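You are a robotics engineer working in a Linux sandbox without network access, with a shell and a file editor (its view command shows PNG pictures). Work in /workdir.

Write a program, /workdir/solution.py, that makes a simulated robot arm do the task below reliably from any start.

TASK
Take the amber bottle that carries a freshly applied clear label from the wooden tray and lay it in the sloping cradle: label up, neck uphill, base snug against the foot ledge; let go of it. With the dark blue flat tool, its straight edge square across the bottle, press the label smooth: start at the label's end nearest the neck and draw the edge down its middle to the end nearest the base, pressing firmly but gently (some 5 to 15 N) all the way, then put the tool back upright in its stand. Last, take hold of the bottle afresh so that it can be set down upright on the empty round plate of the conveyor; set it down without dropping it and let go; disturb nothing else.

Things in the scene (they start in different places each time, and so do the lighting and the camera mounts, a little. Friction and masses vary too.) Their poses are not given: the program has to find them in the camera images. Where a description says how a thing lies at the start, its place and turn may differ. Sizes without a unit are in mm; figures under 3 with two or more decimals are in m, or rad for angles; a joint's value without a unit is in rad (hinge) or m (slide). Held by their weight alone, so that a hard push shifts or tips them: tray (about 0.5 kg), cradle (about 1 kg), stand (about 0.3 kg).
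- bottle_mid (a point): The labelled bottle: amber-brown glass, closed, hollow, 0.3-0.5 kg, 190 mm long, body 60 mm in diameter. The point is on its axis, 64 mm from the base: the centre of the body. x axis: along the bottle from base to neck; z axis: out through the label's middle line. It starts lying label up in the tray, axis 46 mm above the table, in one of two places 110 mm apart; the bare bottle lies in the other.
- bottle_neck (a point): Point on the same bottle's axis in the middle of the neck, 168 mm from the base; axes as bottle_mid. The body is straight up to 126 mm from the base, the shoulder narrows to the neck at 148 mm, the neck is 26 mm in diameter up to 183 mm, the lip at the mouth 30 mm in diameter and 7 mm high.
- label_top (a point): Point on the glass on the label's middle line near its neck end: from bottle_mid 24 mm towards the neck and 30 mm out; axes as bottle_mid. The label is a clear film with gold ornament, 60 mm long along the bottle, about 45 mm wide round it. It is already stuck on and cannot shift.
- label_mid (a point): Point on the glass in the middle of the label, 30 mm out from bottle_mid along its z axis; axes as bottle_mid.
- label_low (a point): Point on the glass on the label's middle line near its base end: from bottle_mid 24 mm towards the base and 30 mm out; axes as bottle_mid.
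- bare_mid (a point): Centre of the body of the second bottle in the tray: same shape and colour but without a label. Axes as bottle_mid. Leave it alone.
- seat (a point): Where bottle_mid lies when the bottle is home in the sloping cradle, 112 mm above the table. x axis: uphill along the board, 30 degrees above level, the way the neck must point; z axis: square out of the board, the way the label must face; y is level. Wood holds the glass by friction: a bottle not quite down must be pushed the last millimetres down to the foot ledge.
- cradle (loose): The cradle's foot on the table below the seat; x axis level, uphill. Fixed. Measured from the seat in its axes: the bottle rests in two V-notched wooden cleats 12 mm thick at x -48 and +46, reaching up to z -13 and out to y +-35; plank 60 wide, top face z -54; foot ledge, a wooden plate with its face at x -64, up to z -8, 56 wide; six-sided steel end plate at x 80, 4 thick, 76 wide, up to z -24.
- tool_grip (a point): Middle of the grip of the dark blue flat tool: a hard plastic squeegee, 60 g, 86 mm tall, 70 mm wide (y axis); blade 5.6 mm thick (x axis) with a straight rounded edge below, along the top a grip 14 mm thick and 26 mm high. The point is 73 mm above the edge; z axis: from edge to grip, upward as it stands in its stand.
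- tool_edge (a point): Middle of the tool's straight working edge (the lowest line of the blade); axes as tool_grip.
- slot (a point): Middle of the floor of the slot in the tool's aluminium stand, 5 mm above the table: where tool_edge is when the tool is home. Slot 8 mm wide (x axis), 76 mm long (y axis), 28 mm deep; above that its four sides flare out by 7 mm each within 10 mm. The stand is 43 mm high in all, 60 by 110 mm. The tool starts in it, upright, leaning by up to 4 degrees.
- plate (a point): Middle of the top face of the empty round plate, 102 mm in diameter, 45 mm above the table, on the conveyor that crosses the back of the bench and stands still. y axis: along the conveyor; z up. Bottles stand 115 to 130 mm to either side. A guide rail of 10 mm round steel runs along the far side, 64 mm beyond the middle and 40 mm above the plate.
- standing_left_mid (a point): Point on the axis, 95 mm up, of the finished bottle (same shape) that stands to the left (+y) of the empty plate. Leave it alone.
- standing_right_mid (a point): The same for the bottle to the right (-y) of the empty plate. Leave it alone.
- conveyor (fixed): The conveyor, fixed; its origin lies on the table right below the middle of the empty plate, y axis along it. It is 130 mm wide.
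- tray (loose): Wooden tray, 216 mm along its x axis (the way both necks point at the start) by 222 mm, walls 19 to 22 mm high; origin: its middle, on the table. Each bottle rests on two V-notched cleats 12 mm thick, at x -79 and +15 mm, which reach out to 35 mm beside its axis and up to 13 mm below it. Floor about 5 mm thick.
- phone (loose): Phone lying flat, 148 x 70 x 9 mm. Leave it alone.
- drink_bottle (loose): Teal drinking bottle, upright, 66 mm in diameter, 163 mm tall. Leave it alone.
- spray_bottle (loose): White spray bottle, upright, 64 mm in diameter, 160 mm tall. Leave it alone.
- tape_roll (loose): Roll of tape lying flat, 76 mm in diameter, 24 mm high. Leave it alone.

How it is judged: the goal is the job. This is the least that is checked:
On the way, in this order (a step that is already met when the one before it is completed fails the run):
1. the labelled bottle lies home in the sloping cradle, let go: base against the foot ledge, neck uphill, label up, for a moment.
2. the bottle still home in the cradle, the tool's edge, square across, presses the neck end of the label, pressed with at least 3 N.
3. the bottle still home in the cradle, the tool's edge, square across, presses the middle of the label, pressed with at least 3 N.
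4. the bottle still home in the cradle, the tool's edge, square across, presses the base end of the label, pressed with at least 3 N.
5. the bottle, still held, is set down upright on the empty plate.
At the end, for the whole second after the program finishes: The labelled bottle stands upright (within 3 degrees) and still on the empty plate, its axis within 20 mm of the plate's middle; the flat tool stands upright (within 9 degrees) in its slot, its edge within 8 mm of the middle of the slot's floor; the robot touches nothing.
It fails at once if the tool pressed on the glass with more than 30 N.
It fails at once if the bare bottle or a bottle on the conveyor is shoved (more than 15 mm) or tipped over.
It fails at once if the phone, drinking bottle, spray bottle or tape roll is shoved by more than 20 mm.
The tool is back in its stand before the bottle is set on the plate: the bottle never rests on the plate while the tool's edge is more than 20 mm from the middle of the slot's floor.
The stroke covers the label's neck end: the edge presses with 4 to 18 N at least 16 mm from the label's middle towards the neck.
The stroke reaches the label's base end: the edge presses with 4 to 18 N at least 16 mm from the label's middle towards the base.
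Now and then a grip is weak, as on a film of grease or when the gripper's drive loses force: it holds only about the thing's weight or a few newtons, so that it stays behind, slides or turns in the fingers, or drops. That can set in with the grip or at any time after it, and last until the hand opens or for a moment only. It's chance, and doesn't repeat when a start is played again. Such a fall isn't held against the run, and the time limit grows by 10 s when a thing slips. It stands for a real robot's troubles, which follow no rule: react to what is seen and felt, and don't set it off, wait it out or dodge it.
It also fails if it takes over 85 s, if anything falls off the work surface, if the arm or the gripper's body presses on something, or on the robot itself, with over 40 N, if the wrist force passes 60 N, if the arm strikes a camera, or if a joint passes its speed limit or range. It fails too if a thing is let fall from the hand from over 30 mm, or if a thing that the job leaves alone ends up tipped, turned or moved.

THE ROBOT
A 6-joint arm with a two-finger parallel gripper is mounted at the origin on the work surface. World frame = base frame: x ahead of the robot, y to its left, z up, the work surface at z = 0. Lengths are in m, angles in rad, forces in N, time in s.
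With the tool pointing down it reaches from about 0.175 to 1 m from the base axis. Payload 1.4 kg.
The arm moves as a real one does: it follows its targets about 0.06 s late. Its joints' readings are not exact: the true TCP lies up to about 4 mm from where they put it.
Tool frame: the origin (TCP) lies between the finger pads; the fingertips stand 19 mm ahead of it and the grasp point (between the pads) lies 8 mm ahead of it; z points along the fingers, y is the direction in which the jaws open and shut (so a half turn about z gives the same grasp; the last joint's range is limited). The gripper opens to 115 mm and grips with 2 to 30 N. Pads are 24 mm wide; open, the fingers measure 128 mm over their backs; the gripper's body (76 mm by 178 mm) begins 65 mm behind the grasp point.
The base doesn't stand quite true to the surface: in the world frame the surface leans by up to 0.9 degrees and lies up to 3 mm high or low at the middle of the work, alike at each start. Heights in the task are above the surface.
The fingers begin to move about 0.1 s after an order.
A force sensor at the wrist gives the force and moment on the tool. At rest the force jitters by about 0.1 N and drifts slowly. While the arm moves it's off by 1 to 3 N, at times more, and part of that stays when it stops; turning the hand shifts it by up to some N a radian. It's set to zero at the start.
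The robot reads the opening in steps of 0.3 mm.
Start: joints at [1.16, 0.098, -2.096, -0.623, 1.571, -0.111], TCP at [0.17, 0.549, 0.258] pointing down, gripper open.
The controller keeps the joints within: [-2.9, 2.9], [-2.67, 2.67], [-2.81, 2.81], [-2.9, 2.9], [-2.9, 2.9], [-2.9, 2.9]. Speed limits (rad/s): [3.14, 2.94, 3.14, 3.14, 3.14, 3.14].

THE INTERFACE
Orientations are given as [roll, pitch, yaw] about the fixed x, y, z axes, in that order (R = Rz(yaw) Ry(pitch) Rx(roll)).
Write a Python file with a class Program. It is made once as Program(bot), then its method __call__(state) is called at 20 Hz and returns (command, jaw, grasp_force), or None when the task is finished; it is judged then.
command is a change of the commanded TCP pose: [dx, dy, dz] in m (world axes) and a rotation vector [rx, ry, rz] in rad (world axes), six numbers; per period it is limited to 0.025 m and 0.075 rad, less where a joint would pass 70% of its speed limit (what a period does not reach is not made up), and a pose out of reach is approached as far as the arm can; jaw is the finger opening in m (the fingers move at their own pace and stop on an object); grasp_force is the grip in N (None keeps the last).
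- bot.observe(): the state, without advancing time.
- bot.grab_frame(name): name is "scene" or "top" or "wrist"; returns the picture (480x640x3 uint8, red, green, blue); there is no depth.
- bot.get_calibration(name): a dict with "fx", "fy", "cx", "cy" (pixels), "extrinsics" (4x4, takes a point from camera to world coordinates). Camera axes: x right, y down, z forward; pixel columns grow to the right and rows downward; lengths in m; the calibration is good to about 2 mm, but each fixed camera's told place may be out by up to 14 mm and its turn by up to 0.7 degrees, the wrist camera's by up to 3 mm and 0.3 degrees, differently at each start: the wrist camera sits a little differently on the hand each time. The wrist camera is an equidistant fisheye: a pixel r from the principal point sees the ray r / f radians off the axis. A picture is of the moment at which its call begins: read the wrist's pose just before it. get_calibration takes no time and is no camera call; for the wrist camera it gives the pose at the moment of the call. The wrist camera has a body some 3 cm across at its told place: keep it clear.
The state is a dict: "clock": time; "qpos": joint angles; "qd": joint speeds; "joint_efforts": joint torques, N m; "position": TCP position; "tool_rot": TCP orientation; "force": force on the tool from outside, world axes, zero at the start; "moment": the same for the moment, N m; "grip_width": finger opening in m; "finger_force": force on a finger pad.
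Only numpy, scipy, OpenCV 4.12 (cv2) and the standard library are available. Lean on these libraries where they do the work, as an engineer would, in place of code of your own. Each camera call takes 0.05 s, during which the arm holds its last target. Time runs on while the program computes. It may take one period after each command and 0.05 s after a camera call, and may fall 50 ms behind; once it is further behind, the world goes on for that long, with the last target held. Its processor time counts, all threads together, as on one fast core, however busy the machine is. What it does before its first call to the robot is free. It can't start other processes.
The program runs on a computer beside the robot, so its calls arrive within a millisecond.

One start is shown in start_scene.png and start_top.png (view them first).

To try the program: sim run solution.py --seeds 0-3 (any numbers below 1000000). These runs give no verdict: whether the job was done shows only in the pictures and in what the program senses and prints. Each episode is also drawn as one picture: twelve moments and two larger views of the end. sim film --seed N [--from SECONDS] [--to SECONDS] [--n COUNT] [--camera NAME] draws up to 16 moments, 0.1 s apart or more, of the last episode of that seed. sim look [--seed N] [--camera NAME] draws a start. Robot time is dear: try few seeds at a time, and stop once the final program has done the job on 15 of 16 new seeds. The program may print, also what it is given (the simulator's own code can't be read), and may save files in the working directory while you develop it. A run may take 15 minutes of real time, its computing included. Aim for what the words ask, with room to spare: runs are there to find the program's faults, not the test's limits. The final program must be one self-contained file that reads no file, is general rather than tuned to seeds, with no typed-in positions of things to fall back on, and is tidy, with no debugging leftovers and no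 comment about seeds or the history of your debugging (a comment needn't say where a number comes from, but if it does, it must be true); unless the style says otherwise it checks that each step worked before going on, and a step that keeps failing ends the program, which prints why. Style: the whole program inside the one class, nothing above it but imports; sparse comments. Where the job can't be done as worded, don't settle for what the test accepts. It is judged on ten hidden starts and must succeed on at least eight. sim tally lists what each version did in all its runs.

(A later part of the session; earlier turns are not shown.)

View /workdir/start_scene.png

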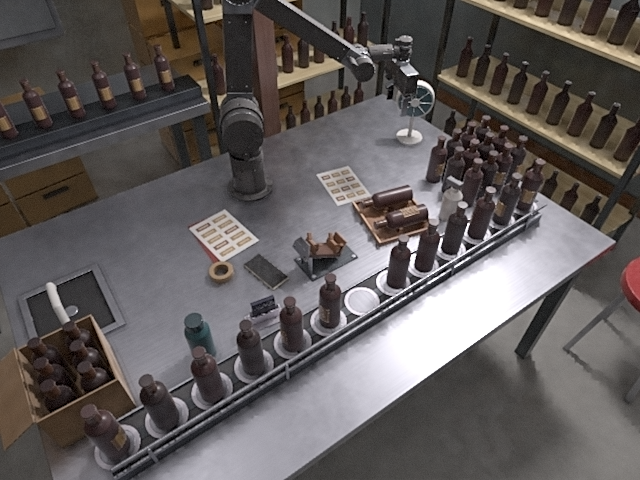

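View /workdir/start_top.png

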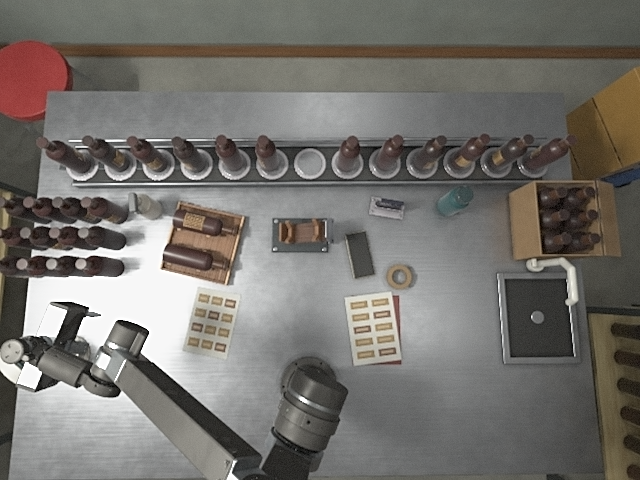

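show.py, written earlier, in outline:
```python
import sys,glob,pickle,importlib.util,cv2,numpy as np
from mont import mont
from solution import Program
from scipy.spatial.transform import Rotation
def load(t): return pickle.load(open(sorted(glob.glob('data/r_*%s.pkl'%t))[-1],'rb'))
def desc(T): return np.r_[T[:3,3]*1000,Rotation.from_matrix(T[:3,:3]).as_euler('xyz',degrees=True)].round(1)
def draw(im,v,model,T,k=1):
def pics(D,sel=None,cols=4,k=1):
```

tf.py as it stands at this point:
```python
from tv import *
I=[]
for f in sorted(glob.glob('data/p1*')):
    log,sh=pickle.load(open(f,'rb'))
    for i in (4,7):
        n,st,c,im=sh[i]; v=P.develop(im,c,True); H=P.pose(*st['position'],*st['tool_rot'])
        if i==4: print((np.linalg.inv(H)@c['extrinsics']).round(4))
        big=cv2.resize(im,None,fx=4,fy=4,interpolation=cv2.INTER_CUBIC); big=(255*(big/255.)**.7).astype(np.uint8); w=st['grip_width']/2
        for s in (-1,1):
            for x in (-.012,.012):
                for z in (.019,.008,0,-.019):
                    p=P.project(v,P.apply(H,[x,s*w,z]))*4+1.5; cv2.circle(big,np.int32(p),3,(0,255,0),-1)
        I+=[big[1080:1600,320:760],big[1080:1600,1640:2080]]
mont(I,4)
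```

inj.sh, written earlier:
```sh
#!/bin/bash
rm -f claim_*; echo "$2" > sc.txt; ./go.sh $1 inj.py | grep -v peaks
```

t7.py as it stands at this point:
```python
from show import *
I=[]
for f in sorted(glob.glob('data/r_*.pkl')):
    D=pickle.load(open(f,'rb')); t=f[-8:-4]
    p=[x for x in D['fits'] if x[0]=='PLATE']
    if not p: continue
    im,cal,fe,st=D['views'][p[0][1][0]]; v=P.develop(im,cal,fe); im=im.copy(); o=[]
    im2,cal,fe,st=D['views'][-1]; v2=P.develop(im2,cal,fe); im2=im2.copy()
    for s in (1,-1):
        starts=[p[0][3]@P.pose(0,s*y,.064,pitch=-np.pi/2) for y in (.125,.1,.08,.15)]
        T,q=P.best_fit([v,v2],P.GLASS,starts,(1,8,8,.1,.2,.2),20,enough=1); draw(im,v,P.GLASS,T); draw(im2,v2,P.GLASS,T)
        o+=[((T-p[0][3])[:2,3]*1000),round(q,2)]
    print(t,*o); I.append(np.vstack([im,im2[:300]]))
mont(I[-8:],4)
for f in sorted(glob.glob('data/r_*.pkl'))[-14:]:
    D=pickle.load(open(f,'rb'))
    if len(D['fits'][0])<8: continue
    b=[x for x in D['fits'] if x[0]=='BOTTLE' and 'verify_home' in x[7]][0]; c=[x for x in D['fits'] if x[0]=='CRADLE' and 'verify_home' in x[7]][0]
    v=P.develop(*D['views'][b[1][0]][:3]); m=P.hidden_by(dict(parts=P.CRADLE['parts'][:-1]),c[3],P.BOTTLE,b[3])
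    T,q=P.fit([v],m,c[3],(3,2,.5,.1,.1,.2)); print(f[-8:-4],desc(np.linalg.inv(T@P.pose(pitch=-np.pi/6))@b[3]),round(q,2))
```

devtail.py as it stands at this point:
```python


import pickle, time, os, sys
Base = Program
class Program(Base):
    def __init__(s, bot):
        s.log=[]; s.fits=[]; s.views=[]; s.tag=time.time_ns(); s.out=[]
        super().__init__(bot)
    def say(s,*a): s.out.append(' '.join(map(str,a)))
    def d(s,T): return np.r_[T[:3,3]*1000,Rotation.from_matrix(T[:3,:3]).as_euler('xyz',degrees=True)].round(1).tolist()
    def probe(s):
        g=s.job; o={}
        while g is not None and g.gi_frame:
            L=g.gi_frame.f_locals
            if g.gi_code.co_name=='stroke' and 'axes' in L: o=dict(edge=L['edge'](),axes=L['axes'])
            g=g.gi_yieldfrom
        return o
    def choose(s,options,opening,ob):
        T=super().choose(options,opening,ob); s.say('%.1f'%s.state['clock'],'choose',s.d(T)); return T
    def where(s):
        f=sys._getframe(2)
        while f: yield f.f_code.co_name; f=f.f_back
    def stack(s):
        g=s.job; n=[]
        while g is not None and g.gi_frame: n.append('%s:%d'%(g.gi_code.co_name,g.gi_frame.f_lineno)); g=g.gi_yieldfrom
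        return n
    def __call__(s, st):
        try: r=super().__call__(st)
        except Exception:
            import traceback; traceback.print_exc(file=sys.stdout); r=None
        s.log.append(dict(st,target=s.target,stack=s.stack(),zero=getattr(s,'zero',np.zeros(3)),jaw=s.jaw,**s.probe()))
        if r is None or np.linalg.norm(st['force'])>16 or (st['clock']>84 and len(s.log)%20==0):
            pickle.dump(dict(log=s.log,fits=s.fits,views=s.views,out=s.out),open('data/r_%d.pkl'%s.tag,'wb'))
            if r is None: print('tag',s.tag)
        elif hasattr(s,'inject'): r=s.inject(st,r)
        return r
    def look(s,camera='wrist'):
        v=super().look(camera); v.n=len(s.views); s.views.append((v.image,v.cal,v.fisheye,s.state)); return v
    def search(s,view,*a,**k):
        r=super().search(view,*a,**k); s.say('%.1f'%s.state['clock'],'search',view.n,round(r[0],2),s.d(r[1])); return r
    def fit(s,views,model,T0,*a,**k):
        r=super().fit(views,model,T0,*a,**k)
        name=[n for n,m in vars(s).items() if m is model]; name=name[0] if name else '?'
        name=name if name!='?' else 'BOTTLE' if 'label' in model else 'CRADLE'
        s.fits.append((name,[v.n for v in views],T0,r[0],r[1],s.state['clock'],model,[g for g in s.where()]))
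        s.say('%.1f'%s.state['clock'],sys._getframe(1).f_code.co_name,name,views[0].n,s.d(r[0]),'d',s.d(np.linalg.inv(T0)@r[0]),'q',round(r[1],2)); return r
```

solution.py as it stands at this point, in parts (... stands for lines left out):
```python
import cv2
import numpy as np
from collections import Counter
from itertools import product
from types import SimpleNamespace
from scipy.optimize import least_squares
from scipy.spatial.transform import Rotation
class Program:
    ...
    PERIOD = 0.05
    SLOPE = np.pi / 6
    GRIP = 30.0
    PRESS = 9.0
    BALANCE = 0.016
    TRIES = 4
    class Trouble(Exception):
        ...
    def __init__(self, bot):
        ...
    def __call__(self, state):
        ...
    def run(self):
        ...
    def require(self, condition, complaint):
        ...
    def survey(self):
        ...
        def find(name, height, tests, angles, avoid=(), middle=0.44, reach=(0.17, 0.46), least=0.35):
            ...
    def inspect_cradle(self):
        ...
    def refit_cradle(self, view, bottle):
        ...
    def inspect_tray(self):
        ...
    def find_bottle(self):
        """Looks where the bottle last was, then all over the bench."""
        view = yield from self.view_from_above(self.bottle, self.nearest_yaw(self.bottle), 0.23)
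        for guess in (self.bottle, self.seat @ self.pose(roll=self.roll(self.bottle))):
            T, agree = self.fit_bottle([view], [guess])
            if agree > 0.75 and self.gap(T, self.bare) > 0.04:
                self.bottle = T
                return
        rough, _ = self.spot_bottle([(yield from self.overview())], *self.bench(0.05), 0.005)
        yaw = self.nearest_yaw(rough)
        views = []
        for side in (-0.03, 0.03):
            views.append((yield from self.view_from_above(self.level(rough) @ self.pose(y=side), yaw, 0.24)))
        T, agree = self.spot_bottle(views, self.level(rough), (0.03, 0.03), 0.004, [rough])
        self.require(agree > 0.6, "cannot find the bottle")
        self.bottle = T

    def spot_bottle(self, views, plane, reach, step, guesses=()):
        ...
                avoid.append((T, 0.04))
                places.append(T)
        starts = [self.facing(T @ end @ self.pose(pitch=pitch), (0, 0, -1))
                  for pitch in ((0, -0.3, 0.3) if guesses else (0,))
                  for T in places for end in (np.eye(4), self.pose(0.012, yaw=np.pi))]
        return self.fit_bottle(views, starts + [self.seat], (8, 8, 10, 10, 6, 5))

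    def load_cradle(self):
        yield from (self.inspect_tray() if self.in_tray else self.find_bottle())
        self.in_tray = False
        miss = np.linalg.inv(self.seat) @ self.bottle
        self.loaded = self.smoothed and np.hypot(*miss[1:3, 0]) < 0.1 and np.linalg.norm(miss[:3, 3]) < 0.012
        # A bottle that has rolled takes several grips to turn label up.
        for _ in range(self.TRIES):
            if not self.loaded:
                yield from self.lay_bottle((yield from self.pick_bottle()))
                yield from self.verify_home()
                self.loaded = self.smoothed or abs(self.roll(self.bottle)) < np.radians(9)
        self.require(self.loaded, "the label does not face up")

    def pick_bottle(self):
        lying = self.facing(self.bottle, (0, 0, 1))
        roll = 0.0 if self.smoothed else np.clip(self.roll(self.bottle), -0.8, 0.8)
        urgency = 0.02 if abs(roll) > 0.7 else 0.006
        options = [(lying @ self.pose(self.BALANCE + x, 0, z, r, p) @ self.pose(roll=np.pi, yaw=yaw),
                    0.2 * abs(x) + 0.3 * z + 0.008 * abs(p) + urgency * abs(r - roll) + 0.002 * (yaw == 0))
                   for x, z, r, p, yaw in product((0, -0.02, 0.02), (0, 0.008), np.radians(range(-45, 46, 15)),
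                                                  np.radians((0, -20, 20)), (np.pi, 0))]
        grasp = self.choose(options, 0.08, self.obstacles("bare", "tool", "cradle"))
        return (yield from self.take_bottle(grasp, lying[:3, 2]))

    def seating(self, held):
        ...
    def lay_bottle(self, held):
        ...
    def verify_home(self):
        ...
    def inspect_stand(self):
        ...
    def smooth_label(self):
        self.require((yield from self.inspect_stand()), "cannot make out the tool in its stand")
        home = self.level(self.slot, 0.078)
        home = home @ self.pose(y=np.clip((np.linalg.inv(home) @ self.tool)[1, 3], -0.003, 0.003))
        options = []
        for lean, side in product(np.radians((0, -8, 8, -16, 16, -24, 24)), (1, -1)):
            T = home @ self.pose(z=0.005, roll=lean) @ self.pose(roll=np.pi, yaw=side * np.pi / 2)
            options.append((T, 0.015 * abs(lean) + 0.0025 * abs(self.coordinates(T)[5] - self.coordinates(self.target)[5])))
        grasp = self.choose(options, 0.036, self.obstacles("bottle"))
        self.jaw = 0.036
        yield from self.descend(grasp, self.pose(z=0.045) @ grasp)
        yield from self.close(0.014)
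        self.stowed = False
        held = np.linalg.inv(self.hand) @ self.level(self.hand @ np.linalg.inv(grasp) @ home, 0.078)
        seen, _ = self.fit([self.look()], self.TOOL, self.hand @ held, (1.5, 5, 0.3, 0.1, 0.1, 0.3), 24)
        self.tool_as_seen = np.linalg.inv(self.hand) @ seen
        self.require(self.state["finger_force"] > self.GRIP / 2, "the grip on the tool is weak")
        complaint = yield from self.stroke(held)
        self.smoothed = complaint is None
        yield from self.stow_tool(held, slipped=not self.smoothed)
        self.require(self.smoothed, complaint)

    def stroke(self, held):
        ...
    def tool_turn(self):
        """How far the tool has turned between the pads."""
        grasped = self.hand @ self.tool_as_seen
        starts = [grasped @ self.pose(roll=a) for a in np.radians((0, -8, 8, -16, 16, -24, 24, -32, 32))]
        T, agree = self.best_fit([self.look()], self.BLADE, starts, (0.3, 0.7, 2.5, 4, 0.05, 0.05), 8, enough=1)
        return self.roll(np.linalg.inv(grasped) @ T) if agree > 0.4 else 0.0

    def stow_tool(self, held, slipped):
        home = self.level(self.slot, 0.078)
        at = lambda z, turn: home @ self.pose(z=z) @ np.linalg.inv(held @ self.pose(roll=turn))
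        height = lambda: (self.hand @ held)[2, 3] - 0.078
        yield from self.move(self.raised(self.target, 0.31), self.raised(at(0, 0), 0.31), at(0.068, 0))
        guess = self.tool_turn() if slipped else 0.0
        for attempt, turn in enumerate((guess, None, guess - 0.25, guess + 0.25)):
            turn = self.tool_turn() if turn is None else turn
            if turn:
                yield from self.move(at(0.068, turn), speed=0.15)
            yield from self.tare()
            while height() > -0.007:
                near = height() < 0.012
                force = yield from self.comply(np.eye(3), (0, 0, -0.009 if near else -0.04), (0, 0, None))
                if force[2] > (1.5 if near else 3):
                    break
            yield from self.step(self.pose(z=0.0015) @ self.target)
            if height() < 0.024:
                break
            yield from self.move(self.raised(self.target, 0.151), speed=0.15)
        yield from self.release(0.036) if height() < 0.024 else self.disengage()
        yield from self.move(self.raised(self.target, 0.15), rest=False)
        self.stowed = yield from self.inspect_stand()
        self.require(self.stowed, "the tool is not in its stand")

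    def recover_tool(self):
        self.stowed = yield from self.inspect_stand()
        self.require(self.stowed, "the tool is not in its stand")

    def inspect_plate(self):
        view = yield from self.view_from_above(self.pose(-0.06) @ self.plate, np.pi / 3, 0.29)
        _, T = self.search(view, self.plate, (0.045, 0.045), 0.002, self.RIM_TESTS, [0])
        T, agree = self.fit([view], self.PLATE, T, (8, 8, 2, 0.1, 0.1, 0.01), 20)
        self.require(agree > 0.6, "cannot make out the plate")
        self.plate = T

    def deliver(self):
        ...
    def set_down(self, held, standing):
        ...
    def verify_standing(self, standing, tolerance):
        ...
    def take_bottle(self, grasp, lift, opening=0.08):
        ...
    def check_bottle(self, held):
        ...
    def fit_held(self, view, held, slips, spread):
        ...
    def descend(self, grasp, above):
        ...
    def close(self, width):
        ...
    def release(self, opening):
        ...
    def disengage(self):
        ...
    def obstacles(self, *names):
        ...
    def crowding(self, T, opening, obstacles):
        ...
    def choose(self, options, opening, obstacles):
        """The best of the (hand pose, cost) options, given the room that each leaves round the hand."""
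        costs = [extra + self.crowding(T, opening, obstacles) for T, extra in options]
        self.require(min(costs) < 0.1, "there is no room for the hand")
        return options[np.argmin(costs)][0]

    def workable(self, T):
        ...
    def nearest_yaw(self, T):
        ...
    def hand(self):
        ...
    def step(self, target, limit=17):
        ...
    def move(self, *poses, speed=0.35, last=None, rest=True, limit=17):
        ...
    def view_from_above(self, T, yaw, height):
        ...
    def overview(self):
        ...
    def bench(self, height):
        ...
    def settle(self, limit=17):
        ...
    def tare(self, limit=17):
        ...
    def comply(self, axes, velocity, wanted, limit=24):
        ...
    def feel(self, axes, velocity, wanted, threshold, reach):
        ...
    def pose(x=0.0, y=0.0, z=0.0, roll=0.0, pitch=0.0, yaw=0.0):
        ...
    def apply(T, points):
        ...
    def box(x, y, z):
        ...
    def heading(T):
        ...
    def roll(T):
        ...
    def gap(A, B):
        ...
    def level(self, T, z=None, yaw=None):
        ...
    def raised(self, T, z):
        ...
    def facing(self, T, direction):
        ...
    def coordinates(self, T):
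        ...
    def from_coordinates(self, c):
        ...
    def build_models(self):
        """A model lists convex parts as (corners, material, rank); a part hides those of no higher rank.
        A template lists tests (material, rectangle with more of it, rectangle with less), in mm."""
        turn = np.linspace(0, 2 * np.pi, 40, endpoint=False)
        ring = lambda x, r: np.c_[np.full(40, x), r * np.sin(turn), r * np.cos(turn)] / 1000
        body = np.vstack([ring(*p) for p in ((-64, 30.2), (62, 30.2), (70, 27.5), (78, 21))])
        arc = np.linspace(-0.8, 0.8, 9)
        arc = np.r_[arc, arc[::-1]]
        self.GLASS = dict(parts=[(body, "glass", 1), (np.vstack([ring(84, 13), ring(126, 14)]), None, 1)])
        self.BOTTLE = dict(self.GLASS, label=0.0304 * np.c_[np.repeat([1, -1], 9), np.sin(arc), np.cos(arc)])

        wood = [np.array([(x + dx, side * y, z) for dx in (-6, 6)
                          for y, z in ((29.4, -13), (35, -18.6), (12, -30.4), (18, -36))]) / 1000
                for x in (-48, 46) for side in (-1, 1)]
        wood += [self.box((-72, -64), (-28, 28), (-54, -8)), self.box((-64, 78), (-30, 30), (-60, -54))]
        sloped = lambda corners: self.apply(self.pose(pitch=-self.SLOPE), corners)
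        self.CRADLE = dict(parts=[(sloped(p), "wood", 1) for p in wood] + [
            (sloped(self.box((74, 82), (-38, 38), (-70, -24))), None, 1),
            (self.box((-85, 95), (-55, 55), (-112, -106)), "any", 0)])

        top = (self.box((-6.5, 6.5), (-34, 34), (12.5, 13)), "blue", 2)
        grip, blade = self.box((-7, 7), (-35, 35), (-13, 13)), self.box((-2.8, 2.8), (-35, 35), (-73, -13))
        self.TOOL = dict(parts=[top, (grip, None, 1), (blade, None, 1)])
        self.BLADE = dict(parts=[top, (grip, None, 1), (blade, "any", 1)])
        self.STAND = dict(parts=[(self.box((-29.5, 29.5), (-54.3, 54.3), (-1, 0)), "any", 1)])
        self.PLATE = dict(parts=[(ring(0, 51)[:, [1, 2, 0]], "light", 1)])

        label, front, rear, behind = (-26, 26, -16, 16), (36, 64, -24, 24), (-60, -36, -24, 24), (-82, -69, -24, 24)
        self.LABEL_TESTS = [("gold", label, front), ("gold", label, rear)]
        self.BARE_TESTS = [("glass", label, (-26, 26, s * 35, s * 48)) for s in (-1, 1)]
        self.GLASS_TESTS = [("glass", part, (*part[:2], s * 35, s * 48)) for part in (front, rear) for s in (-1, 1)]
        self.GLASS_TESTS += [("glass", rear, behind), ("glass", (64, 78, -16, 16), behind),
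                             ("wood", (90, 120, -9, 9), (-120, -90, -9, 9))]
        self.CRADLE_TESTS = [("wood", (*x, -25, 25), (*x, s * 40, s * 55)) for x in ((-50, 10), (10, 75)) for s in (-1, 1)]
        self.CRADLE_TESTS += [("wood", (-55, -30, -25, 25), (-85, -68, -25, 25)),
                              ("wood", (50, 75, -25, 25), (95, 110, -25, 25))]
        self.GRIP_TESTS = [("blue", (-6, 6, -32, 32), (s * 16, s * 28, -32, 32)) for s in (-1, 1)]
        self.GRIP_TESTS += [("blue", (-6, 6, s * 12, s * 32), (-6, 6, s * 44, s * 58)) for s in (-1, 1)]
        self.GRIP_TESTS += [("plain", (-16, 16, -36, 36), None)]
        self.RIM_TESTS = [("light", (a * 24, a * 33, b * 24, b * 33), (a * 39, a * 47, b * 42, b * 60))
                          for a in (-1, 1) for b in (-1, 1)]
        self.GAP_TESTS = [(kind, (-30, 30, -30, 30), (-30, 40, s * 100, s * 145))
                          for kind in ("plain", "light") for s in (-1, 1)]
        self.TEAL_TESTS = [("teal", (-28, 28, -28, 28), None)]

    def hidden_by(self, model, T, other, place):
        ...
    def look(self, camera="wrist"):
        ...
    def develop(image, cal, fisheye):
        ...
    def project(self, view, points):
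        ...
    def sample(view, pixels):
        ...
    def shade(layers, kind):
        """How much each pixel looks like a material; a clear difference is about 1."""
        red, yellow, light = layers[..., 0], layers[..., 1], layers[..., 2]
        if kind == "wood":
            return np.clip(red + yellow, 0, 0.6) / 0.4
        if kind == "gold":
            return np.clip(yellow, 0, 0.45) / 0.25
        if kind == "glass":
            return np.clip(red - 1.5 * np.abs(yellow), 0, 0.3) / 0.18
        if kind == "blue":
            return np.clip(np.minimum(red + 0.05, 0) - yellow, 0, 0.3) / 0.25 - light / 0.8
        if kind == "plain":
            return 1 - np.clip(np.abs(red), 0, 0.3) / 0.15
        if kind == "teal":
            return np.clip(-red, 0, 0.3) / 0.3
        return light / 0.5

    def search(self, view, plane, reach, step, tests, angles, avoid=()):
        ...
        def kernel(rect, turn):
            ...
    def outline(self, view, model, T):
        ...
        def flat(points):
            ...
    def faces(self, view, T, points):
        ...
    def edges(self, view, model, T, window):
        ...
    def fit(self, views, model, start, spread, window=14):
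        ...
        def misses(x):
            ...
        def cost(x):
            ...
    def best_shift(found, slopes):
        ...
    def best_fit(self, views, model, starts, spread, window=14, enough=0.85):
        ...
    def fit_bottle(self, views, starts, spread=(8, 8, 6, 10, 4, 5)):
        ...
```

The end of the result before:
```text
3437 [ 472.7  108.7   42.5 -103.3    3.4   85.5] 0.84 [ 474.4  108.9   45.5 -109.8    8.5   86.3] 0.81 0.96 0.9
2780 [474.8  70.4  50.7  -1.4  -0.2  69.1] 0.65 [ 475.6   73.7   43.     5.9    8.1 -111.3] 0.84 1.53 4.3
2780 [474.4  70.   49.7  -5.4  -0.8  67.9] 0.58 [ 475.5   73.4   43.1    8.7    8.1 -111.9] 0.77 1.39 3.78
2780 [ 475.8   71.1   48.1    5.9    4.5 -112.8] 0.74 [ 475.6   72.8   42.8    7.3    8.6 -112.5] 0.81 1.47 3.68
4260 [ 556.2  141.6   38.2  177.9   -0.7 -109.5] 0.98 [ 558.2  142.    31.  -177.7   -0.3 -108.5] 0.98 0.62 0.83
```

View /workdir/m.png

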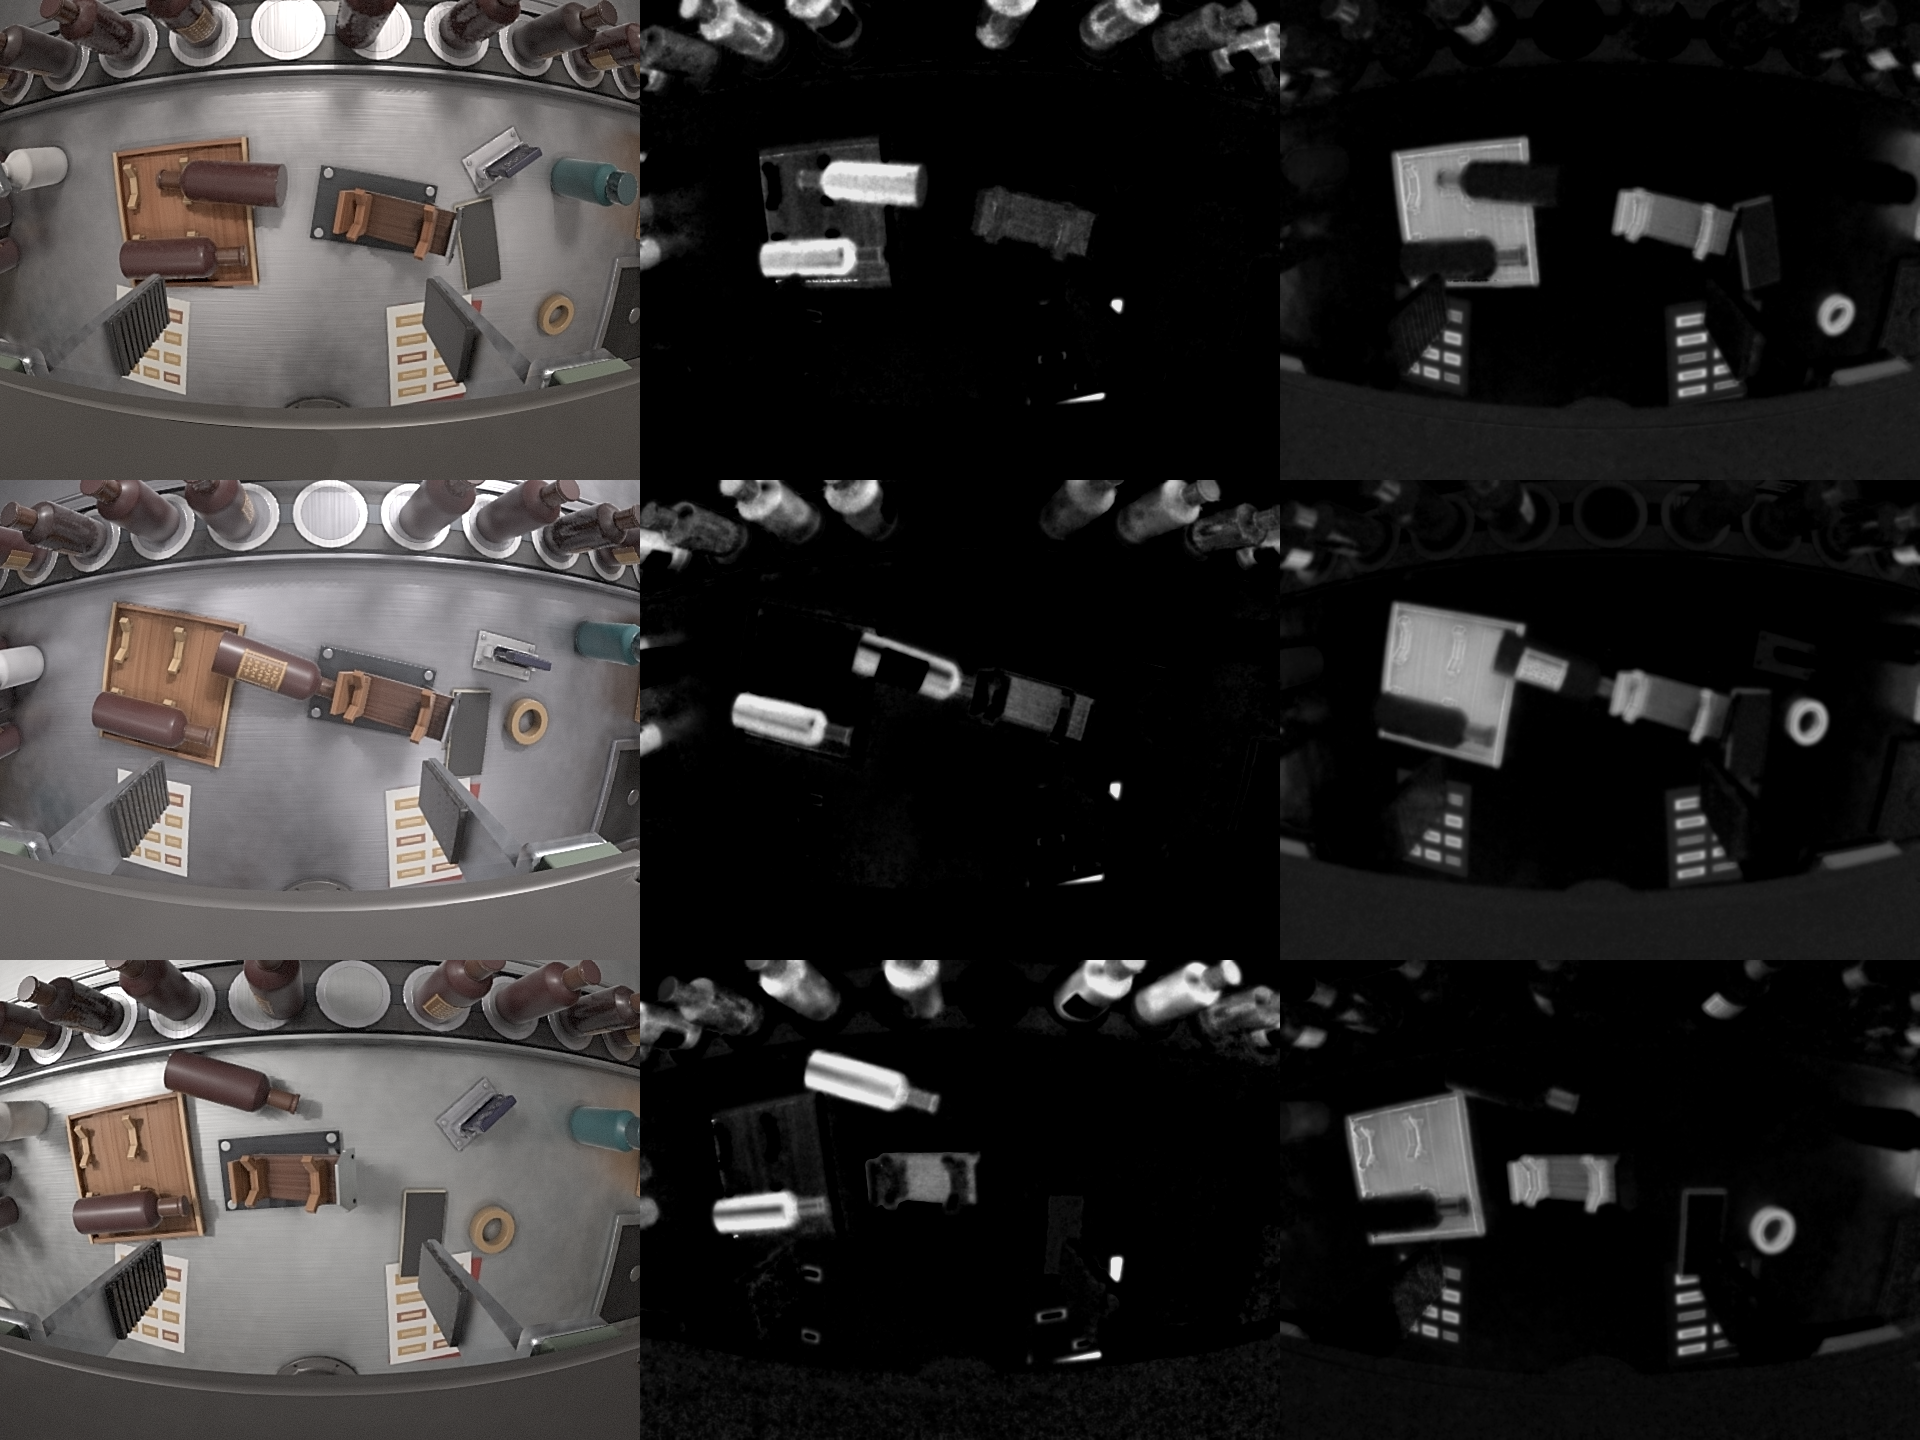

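```bash
cd /workdir && python3 - <<'E'
s=open('solution.py').read()
def between(a,b,new):
    global s
    i=s.index(a); j=s.index(b,i); s=s[:i]+new+s[j:]
between("        rough, _ = self.spot_bottle(","    def load_cradle(self):",'''        overview = yield from self.overview()
        places = []
        for tests in (self.LABEL_TESTS + self.GLASS_TESTS, self.BARE_TESTS + self.GLASS_TESTS):
            avoid = [(self.bare @ self.pose(x), 0.05) for x in (-0.04, 0, 0.04, 0.08)]
            for _ in range(2):
                places.append(self.search(overview, *self.bench(0.05), 0.005, tests, range(0, 360, 10), avoid)[1])
                avoid.append((places[-1], 0.04))
        rough = self.level(self.fit_fallen([overview], places + [self.seat], [0])[0])
        yaw = self.nearest_yaw(rough)
        views = []
        for side in (-0.03, 0.03):
            views.append((yield from self.view_from_above(rough @ self.pose(y=side), yaw, 0.24)))
        T, agree = self.fit_fallen(views, [rough], [0, -0.3, 0.3])
        self.require(agree > 0.6, "cannot find the bottle")
        self.bottle = T

    def fit_fallen(self, views, places, pitches):
        """A fallen bottle may lie either way round and be propped up at either end."""
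        ends = np.eye(4), self.pose(0.012, yaw=np.pi)
        starts = [T @ end @ self.pose(roll=np.pi, pitch=pitch) for pitch, T, end in product(pitches, places, ends)]
        return self.fit_bottle(views, starts, (8, 8, 10, 10, 6, 5))

''')
open('solution.py','w').write(s)
E
cat >> inj.py <<'E'
    def recover_tool(s):
        if os.path.exists('collect'):
            v=yield from s.overview()
            sc,T=s.search(v,*s.bench(0.01),0.005,[("blue",(-35,35,-28,28),r) for r in ((-35,35,42,55),(-35,35,-55,-42),(50,62,-28,28),(-62,-50,-28,28))]+[("plain",(-35,35,-28,28),None)],range(0,180,10),[(s.slot,0.04)])
            yield from s.view_from_above(T,s.nearest_yaw(T),0.2)
            s.delivered=True
        else: yield from super().recover_tool()
E
touch collect; ./inj.sh 45-48 "[('stroke',1.1,'drop',0.4),('stroke',1.7,'drop',0.4),('stow_tool',1.2,'drop',0.4),('stow_tool',1.8,'drop',0.4)]"
python3 - <<'E'
from show import *
I=[]
for f in sorted(glob.glob('data/r_*.pkl'))[-4:]:
    D=pickle.load(open(f,'rb')); I+=[v[0] for v in D['views'][-2:]]; print(f,D['out'][-1])
mont(I,4)
E
```

View /workdir/m.png

```text
seed 45: ran (26.4 s, 0.4 s of it while the program computed)
  printed:
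    scenario ('stroke', 1.1, 'drop', 0.4)
    20.1 s, smooth_label: it slid out of the fingers
    Done.
    tag 1799215708318089318
seed 46: ran (26.51 s, 0.36 s of it while the program computed)
  printed:
    scenario ('stroke', 1.7, 'drop', 0.4)
    20.3 s, smooth_label: it slid out of the fingers
    Done.
    tag 1799215708318866079
seed 47: ran (35.24 s, 0.34 s of it while the program computed)
  printed:
    scenario ('stow_tool', 1.8, 'drop', 0.4)
    28.8 s, smooth_label: it slid out of the fingers
    Done.
    tag 1799215708387247021
seed 48: ran (35.88 s, 0.42 s of it while the program computed)
  printed:
    scenario ('stow_tool', 1.2, 'drop', 0.4)
    29.6 s, smooth_label: it slid out of the fingers
    Done.
    tag 1799215708356508066
seed 45 drawn, picture: /workdir/pics/film_33_45.png
seed 46 drawn, picture: /workdir/pics/film_33_46.png
seed 47 drawn, picture: /workdir/pics/film_33_47.png
seed 48 drawn, picture: /workdir/pics/film_33_48.png
4 run
data/r_1799215708318089318.pkl 22.8 search 9 0.86 [270.0, 285.0, 10.0, 0.0, 0.0, 100.0]
data/r_1799215708318866079.pkl 22.6 search 9 0.86 [565.0, 95.0, 10.0, 0.0, 0.0, 120.0]
data/r_1799215708356508066.pkl 32.6 search 10 0.93 [565.0, -395.0, 10.0, 0.0, 0.0, 0.0]
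data/r_1799215708387247021.pkl 32.3 search 10 0.9 [575.0, -215.0, 10.0, 0.0, 0.0, 0.0]
```

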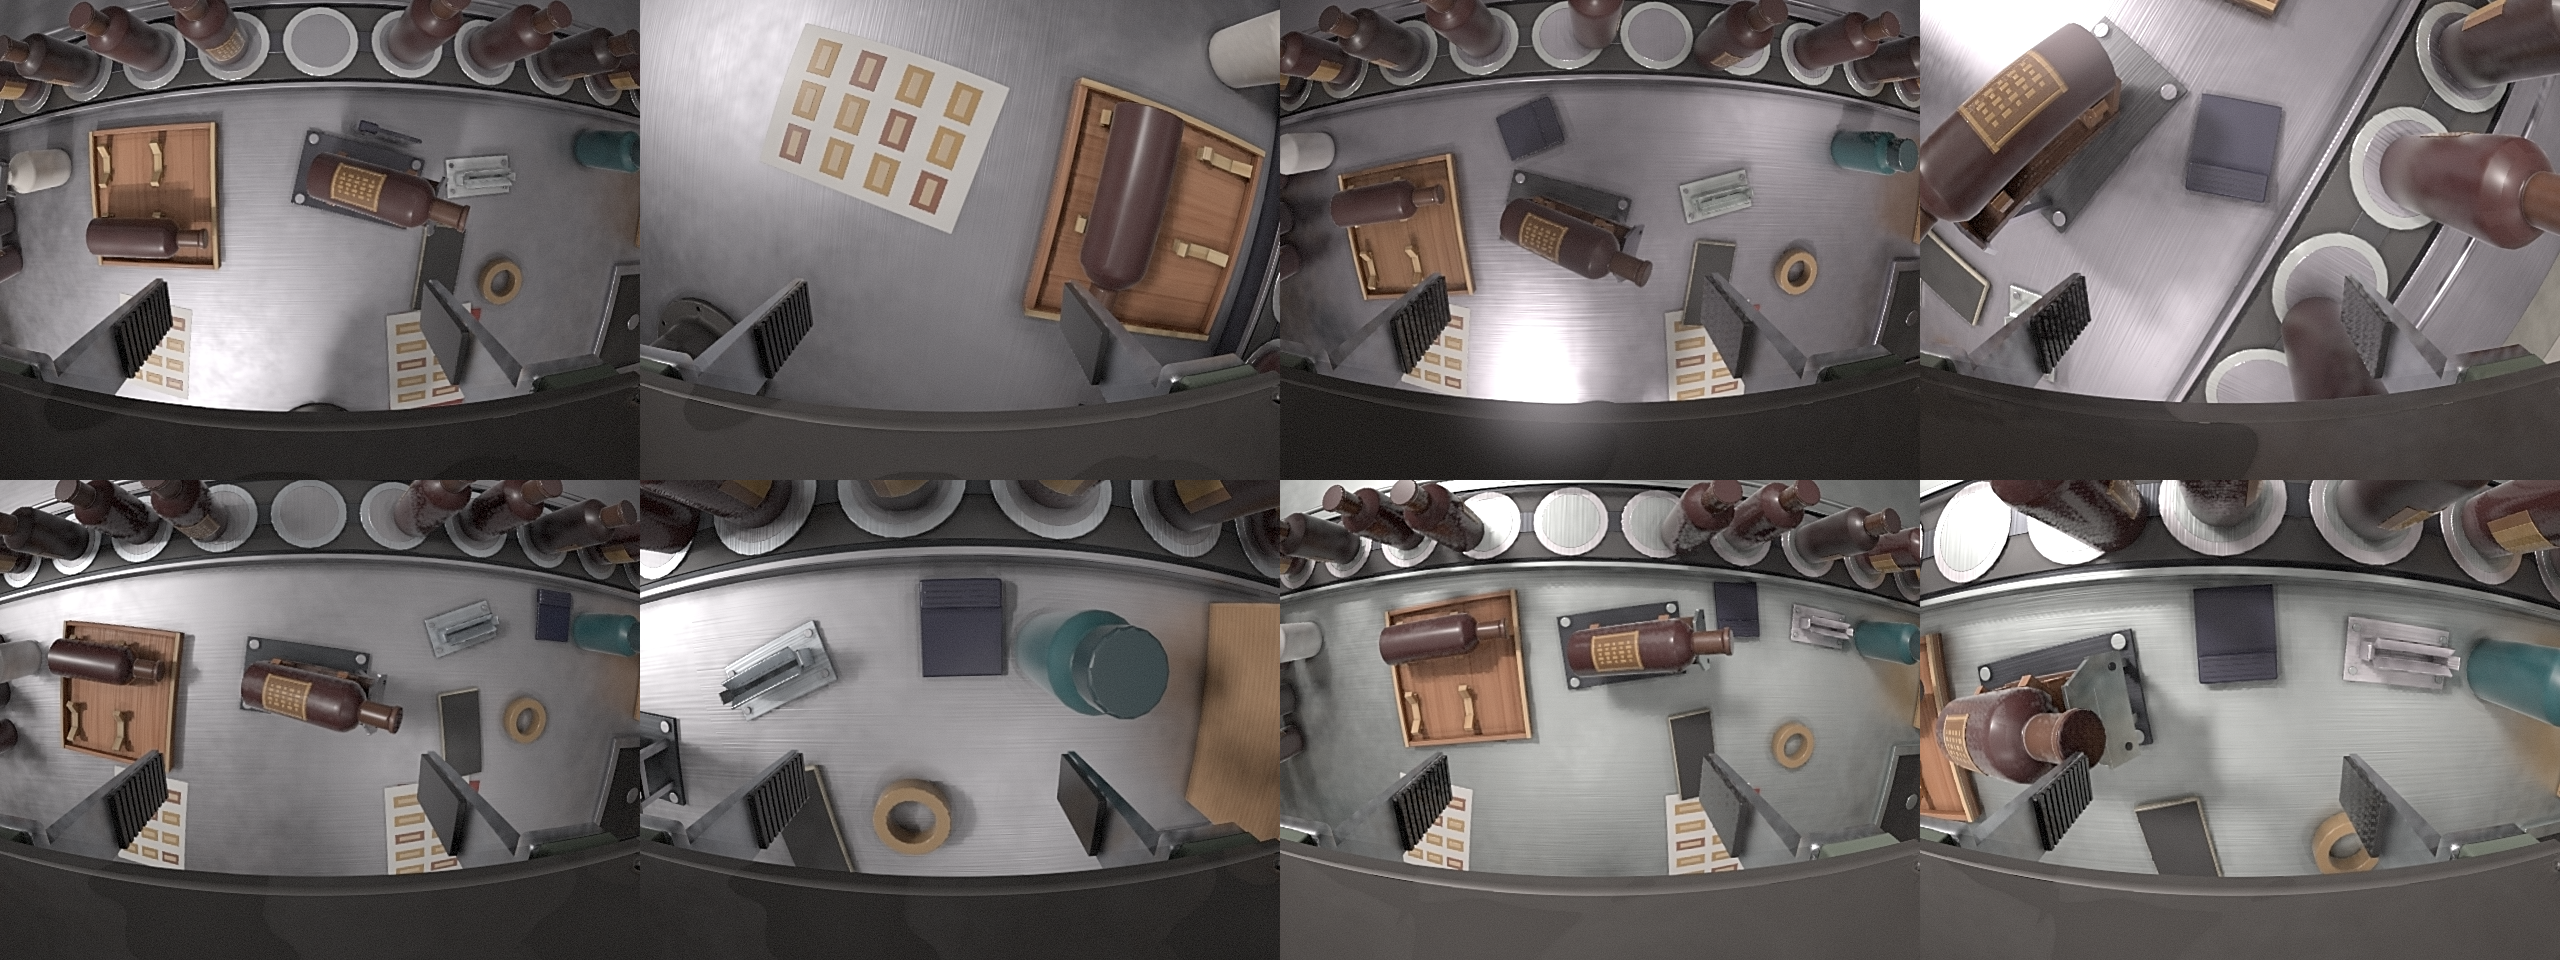

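```bash
cd /workdir && rm collect && python3 - <<'E'
s=open('solution.py').read()
def rep(a,b):
    global s
    assert s.count(a)==1,(a,s.count(a)); s=s.replace(a,b)
def between(a,b,new):
    global s
    i=s.index(a); j=s.index(b,i); s=s[:i]+new+s[j:]
between("    def stow_tool(","    def inspect_plate(",'''    def stow_tool(self, held, slipped=False):
        at = lambda z, turn: self.level(self.slot, 0.078 + z) @ np.linalg.inv(held @ self.pose(roll=turn))
        height = lambda: (self.hand @ held)[2, 3] - 0.078
        yield from self.move(self.raised(self.target, 0.31), self.raised(at(0, 0), 0.31), at(0.068, 0))
        guess = self.tool_turn() if slipped else 0.0
        for turn in (guess, None, guess - 0.25, guess + 0.25):
            turn = self.tool_turn() if turn is None else turn
            if turn:
                yield from self.move(at(0.068, turn), speed=0.15)
            yield from self.tare()
            while height() > -0.007:
                near = height() < 0.012
                force = yield from self.comply(np.eye(3), (0, 0, -0.009 if near else -0.04), (0, 0, None))
                if force[2] > (1.5 if near else 3):
                    break
            yield from self.step(self.pose(z=0.0015) @ self.target)
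            if height() < 0.024:
                break
            yield from self.move(at(0.068, turn), speed=0.15)
        self.require(height() < 0.024, "the tool does not go into its slot")
        yield from self.release(self.held_width + 0.02)
        yield from self.move(self.raised(self.target, 0.15), rest=False)
        self.stowed = yield from self.inspect_stand()
        self.require(self.stowed, "the tool is not in its stand")

    def find_flat_tool(self):
        overview = yield from self.overview()
        _, T = self.search(overview, *self.bench(0.01), 0.005, self.FLAT_TESTS, range(0, 180, 10), [(self.slot, 0.04)])
        view = yield from self.view_from_above(T, self.nearest_yaw(T), 0.21)
        _, T = self.search(view, T, (0.02, 0.02), 0.002, self.FLAT_TESTS, range(0, 180, 6))
        T, agree = self.fit([view], self.FLAT, self.level(T, 0), (5, 5, 2, 0.3, 0.3, 4))
        self.require(agree > 0.55, "the tool lies neither in its stand nor flat on the bench")

        def ribs(end):
            strip = np.stack(np.broadcast_arrays(np.arange(10, 38, 0.5), np.arange(-25, 25)[:, None], 11), -1) / 1000
            return np.abs(np.diff(self.sample(view, self.project(view, self.apply(end, strip)))[..., 2].mean(0))).sum()

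        return max(T, T @ self.pose(yaw=np.pi), key=ribs) @ self.pose(0.03, 0, 0.008, pitch=np.pi / 2 - 0.06)

    def recover_tool(self):
        """A fallen tool is gripped aslant by its narrow sides, so that the hand can stand it up."""
        self.stowed = yield from self.inspect_stand()
        if self.stowed:
            return
        tool = yield from self.find_flat_tool()
        around = self.obstacles("bottle", "cradle", "bare")
        slots = self.slot, self.slot @ self.pose(yaw=np.pi)
        options = []
        for slant, yaw in product(np.radians((28, 35, 45, 55)), (0, np.pi)):
            grasp = self.pose(z=0.023) @ tool @ self.pose(pitch=slant - np.pi / 2) @ self.pose(roll=np.pi, yaw=yaw)
            room = [self.crowding(self.level(S, 0.078) @ np.linalg.inv(tool) @ grasp, 0.09, around) for S in slots]
            options.append((grasp, min(room), slots[np.argmin(room)]))
        grasp, _, self.slot = self.choose(options, 0.084, np.vstack([around, self.obstacles("tool")]))
        self.jaw = 0.084
        yield from self.descend(grasp, self.pose(z=0.05) @ grasp)
        yield from self.tare()
        yield from self.feel(np.eye(3), (0, 0, -0.01), (None, None, None), 2.0, 0.016)
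        tool[2, 3] += self.apply(self.hand, self.box((-12, 12), (0,), (19,)))[:, 2].min()
        yield from self.move(self.pose(z=0.002) @ self.hand)
        yield from self.close(0.07)
        self.tool_as_seen = np.linalg.inv(self.hand) @ tool
        yield from self.stow_tool(self.tool_as_seen)

''')
rep('''        """The best of the (hand pose, cost) options, given the room that each leaves round the hand."""
        costs = [extra + self.crowding(T, opening, obstacles) for T, extra in options]
        self.require(min(costs) < 0.1, "there is no room for the hand")
        return options[np.argmin(costs)][0]''','''        """The best of the (hand pose, cost, ...) options, given the room that each leaves round the hand."""
        costs = [extra + self.crowding(T, opening, obstacles) for T, extra, *_ in options]
        self.require(min(costs) < 0.1, "there is no room for the hand")
        return options[np.argmin(costs)]''')
rep('grasp = self.choose(options, 0.08,','grasp, _ = self.choose(options, 0.08,')
rep('grasp = self.choose(options, 0.036,','grasp, _ = self.choose(options, 0.036,')
rep('''        self.STAND = dict''','''        self.FLAT = dict(parts=[(np.vstack([self.box((-43, 43), (-35, 35), (4,)), self.box((17, 43), (-35, 35), (13,))]),
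                                 "blue", 1)])
        self.STAND = dict''')
rep('''        self.RIM_TESTS =''','''        flat = (-38, 38, -30, 30)
        self.FLAT_TESTS = [("blue", flat, beside) for s in (-1, 1)
                           for beside in ((-38, 38, s * 40, s * 52), (s * 48, s * 60, -30, 30))]
        self.FLAT_TESTS += [("navy", flat, None)] * 2
        self.RIM_TESTS =''')
rep('''        if kind == "blue":
            return np.clip(np.minimum(red + 0.05, 0) - yellow, 0, 0.3) / 0.25 - light / 0.8
''','''        if kind in ("navy", "blue"):
            return np.clip(np.minimum(red + 0.05, 0) - yellow, 0, 0.3) / 0.25 - (kind == "blue") * light / 0.8
''')
open('solution.py','w').write(s)
s=open('devtail.py').read()
s=s.replace("'choose',s.d(T))","'choose',s.d(T[0]))"); open('devtail.py','w').write(s)
s=open('inj.py').read()
s=s[:s.index("    def recover_tool")]; open('inj.py','w').write(s)
E
cat > tf.py <<'E'
from show import *
def V(D,n): im,cal,fe,st=D['views'][n]; return P.develop(im,cal,fe)
I=[]
for tag in ('9318','6079','8066','7021'):
    D=load(tag); F=D['fits']
    c=[f for f in F if f[0]=='CRADLE'][0][3]; P.plate=P.pose(c[0,3]+.27); P.slot=[f for f in F if f[0]=='STAND'][0][3]
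    def g(v):
        return v
        yield
    P.overview=lambda: g(V(D,-2)); P.view_from_above=lambda T,*a: (print(desc(T)),g(V(D,-1)))[1]
    fit=Program.fit
    def f(*a,**k): r=fit(P,*a,**k); print('q',r[1]); f.r=r; return r
    P.fit=f
    try: next(P.find_flat_tool())
    except StopIteration as e:
        T=e.value; print(tag,desc(T)); v=V(D,-1); im=v.image.copy(); draw(im,v,P.FLAT,f.r[0]); cv2.circle(im,tuple(np.int32(P.project(v,T[:3,3]))),5,(255,255,0),-1); I.append(im)
    except P.Trouble as e: print(tag,e)
mont(I,3)
E
python3 tf.py
```

View /workdir/m.png

```text
[279.3 280.   10.    0.    0.   10. ]
q 0.17543859649122806
9318 the tool lies neither in its stand nor flat on the bench
[566.9  95.   10.    0.    0.  110. ]
q 0.9827586206896551
6079 [571.4  67.    8.1   0.   86.6 -70.4]
[ 567.4 -395.    10.     0.     0.     0. ]
q 0.9137931034482759
8066 [ 594.1 -401.2    7.4   -0.    86.6    1.2]
[ 573.4 -215.    10.     0.     0.     0. ]
q 0.9122807017543859
7021 [ 541.4 -216.8    7.3    0.    86.6 -177.9]
```

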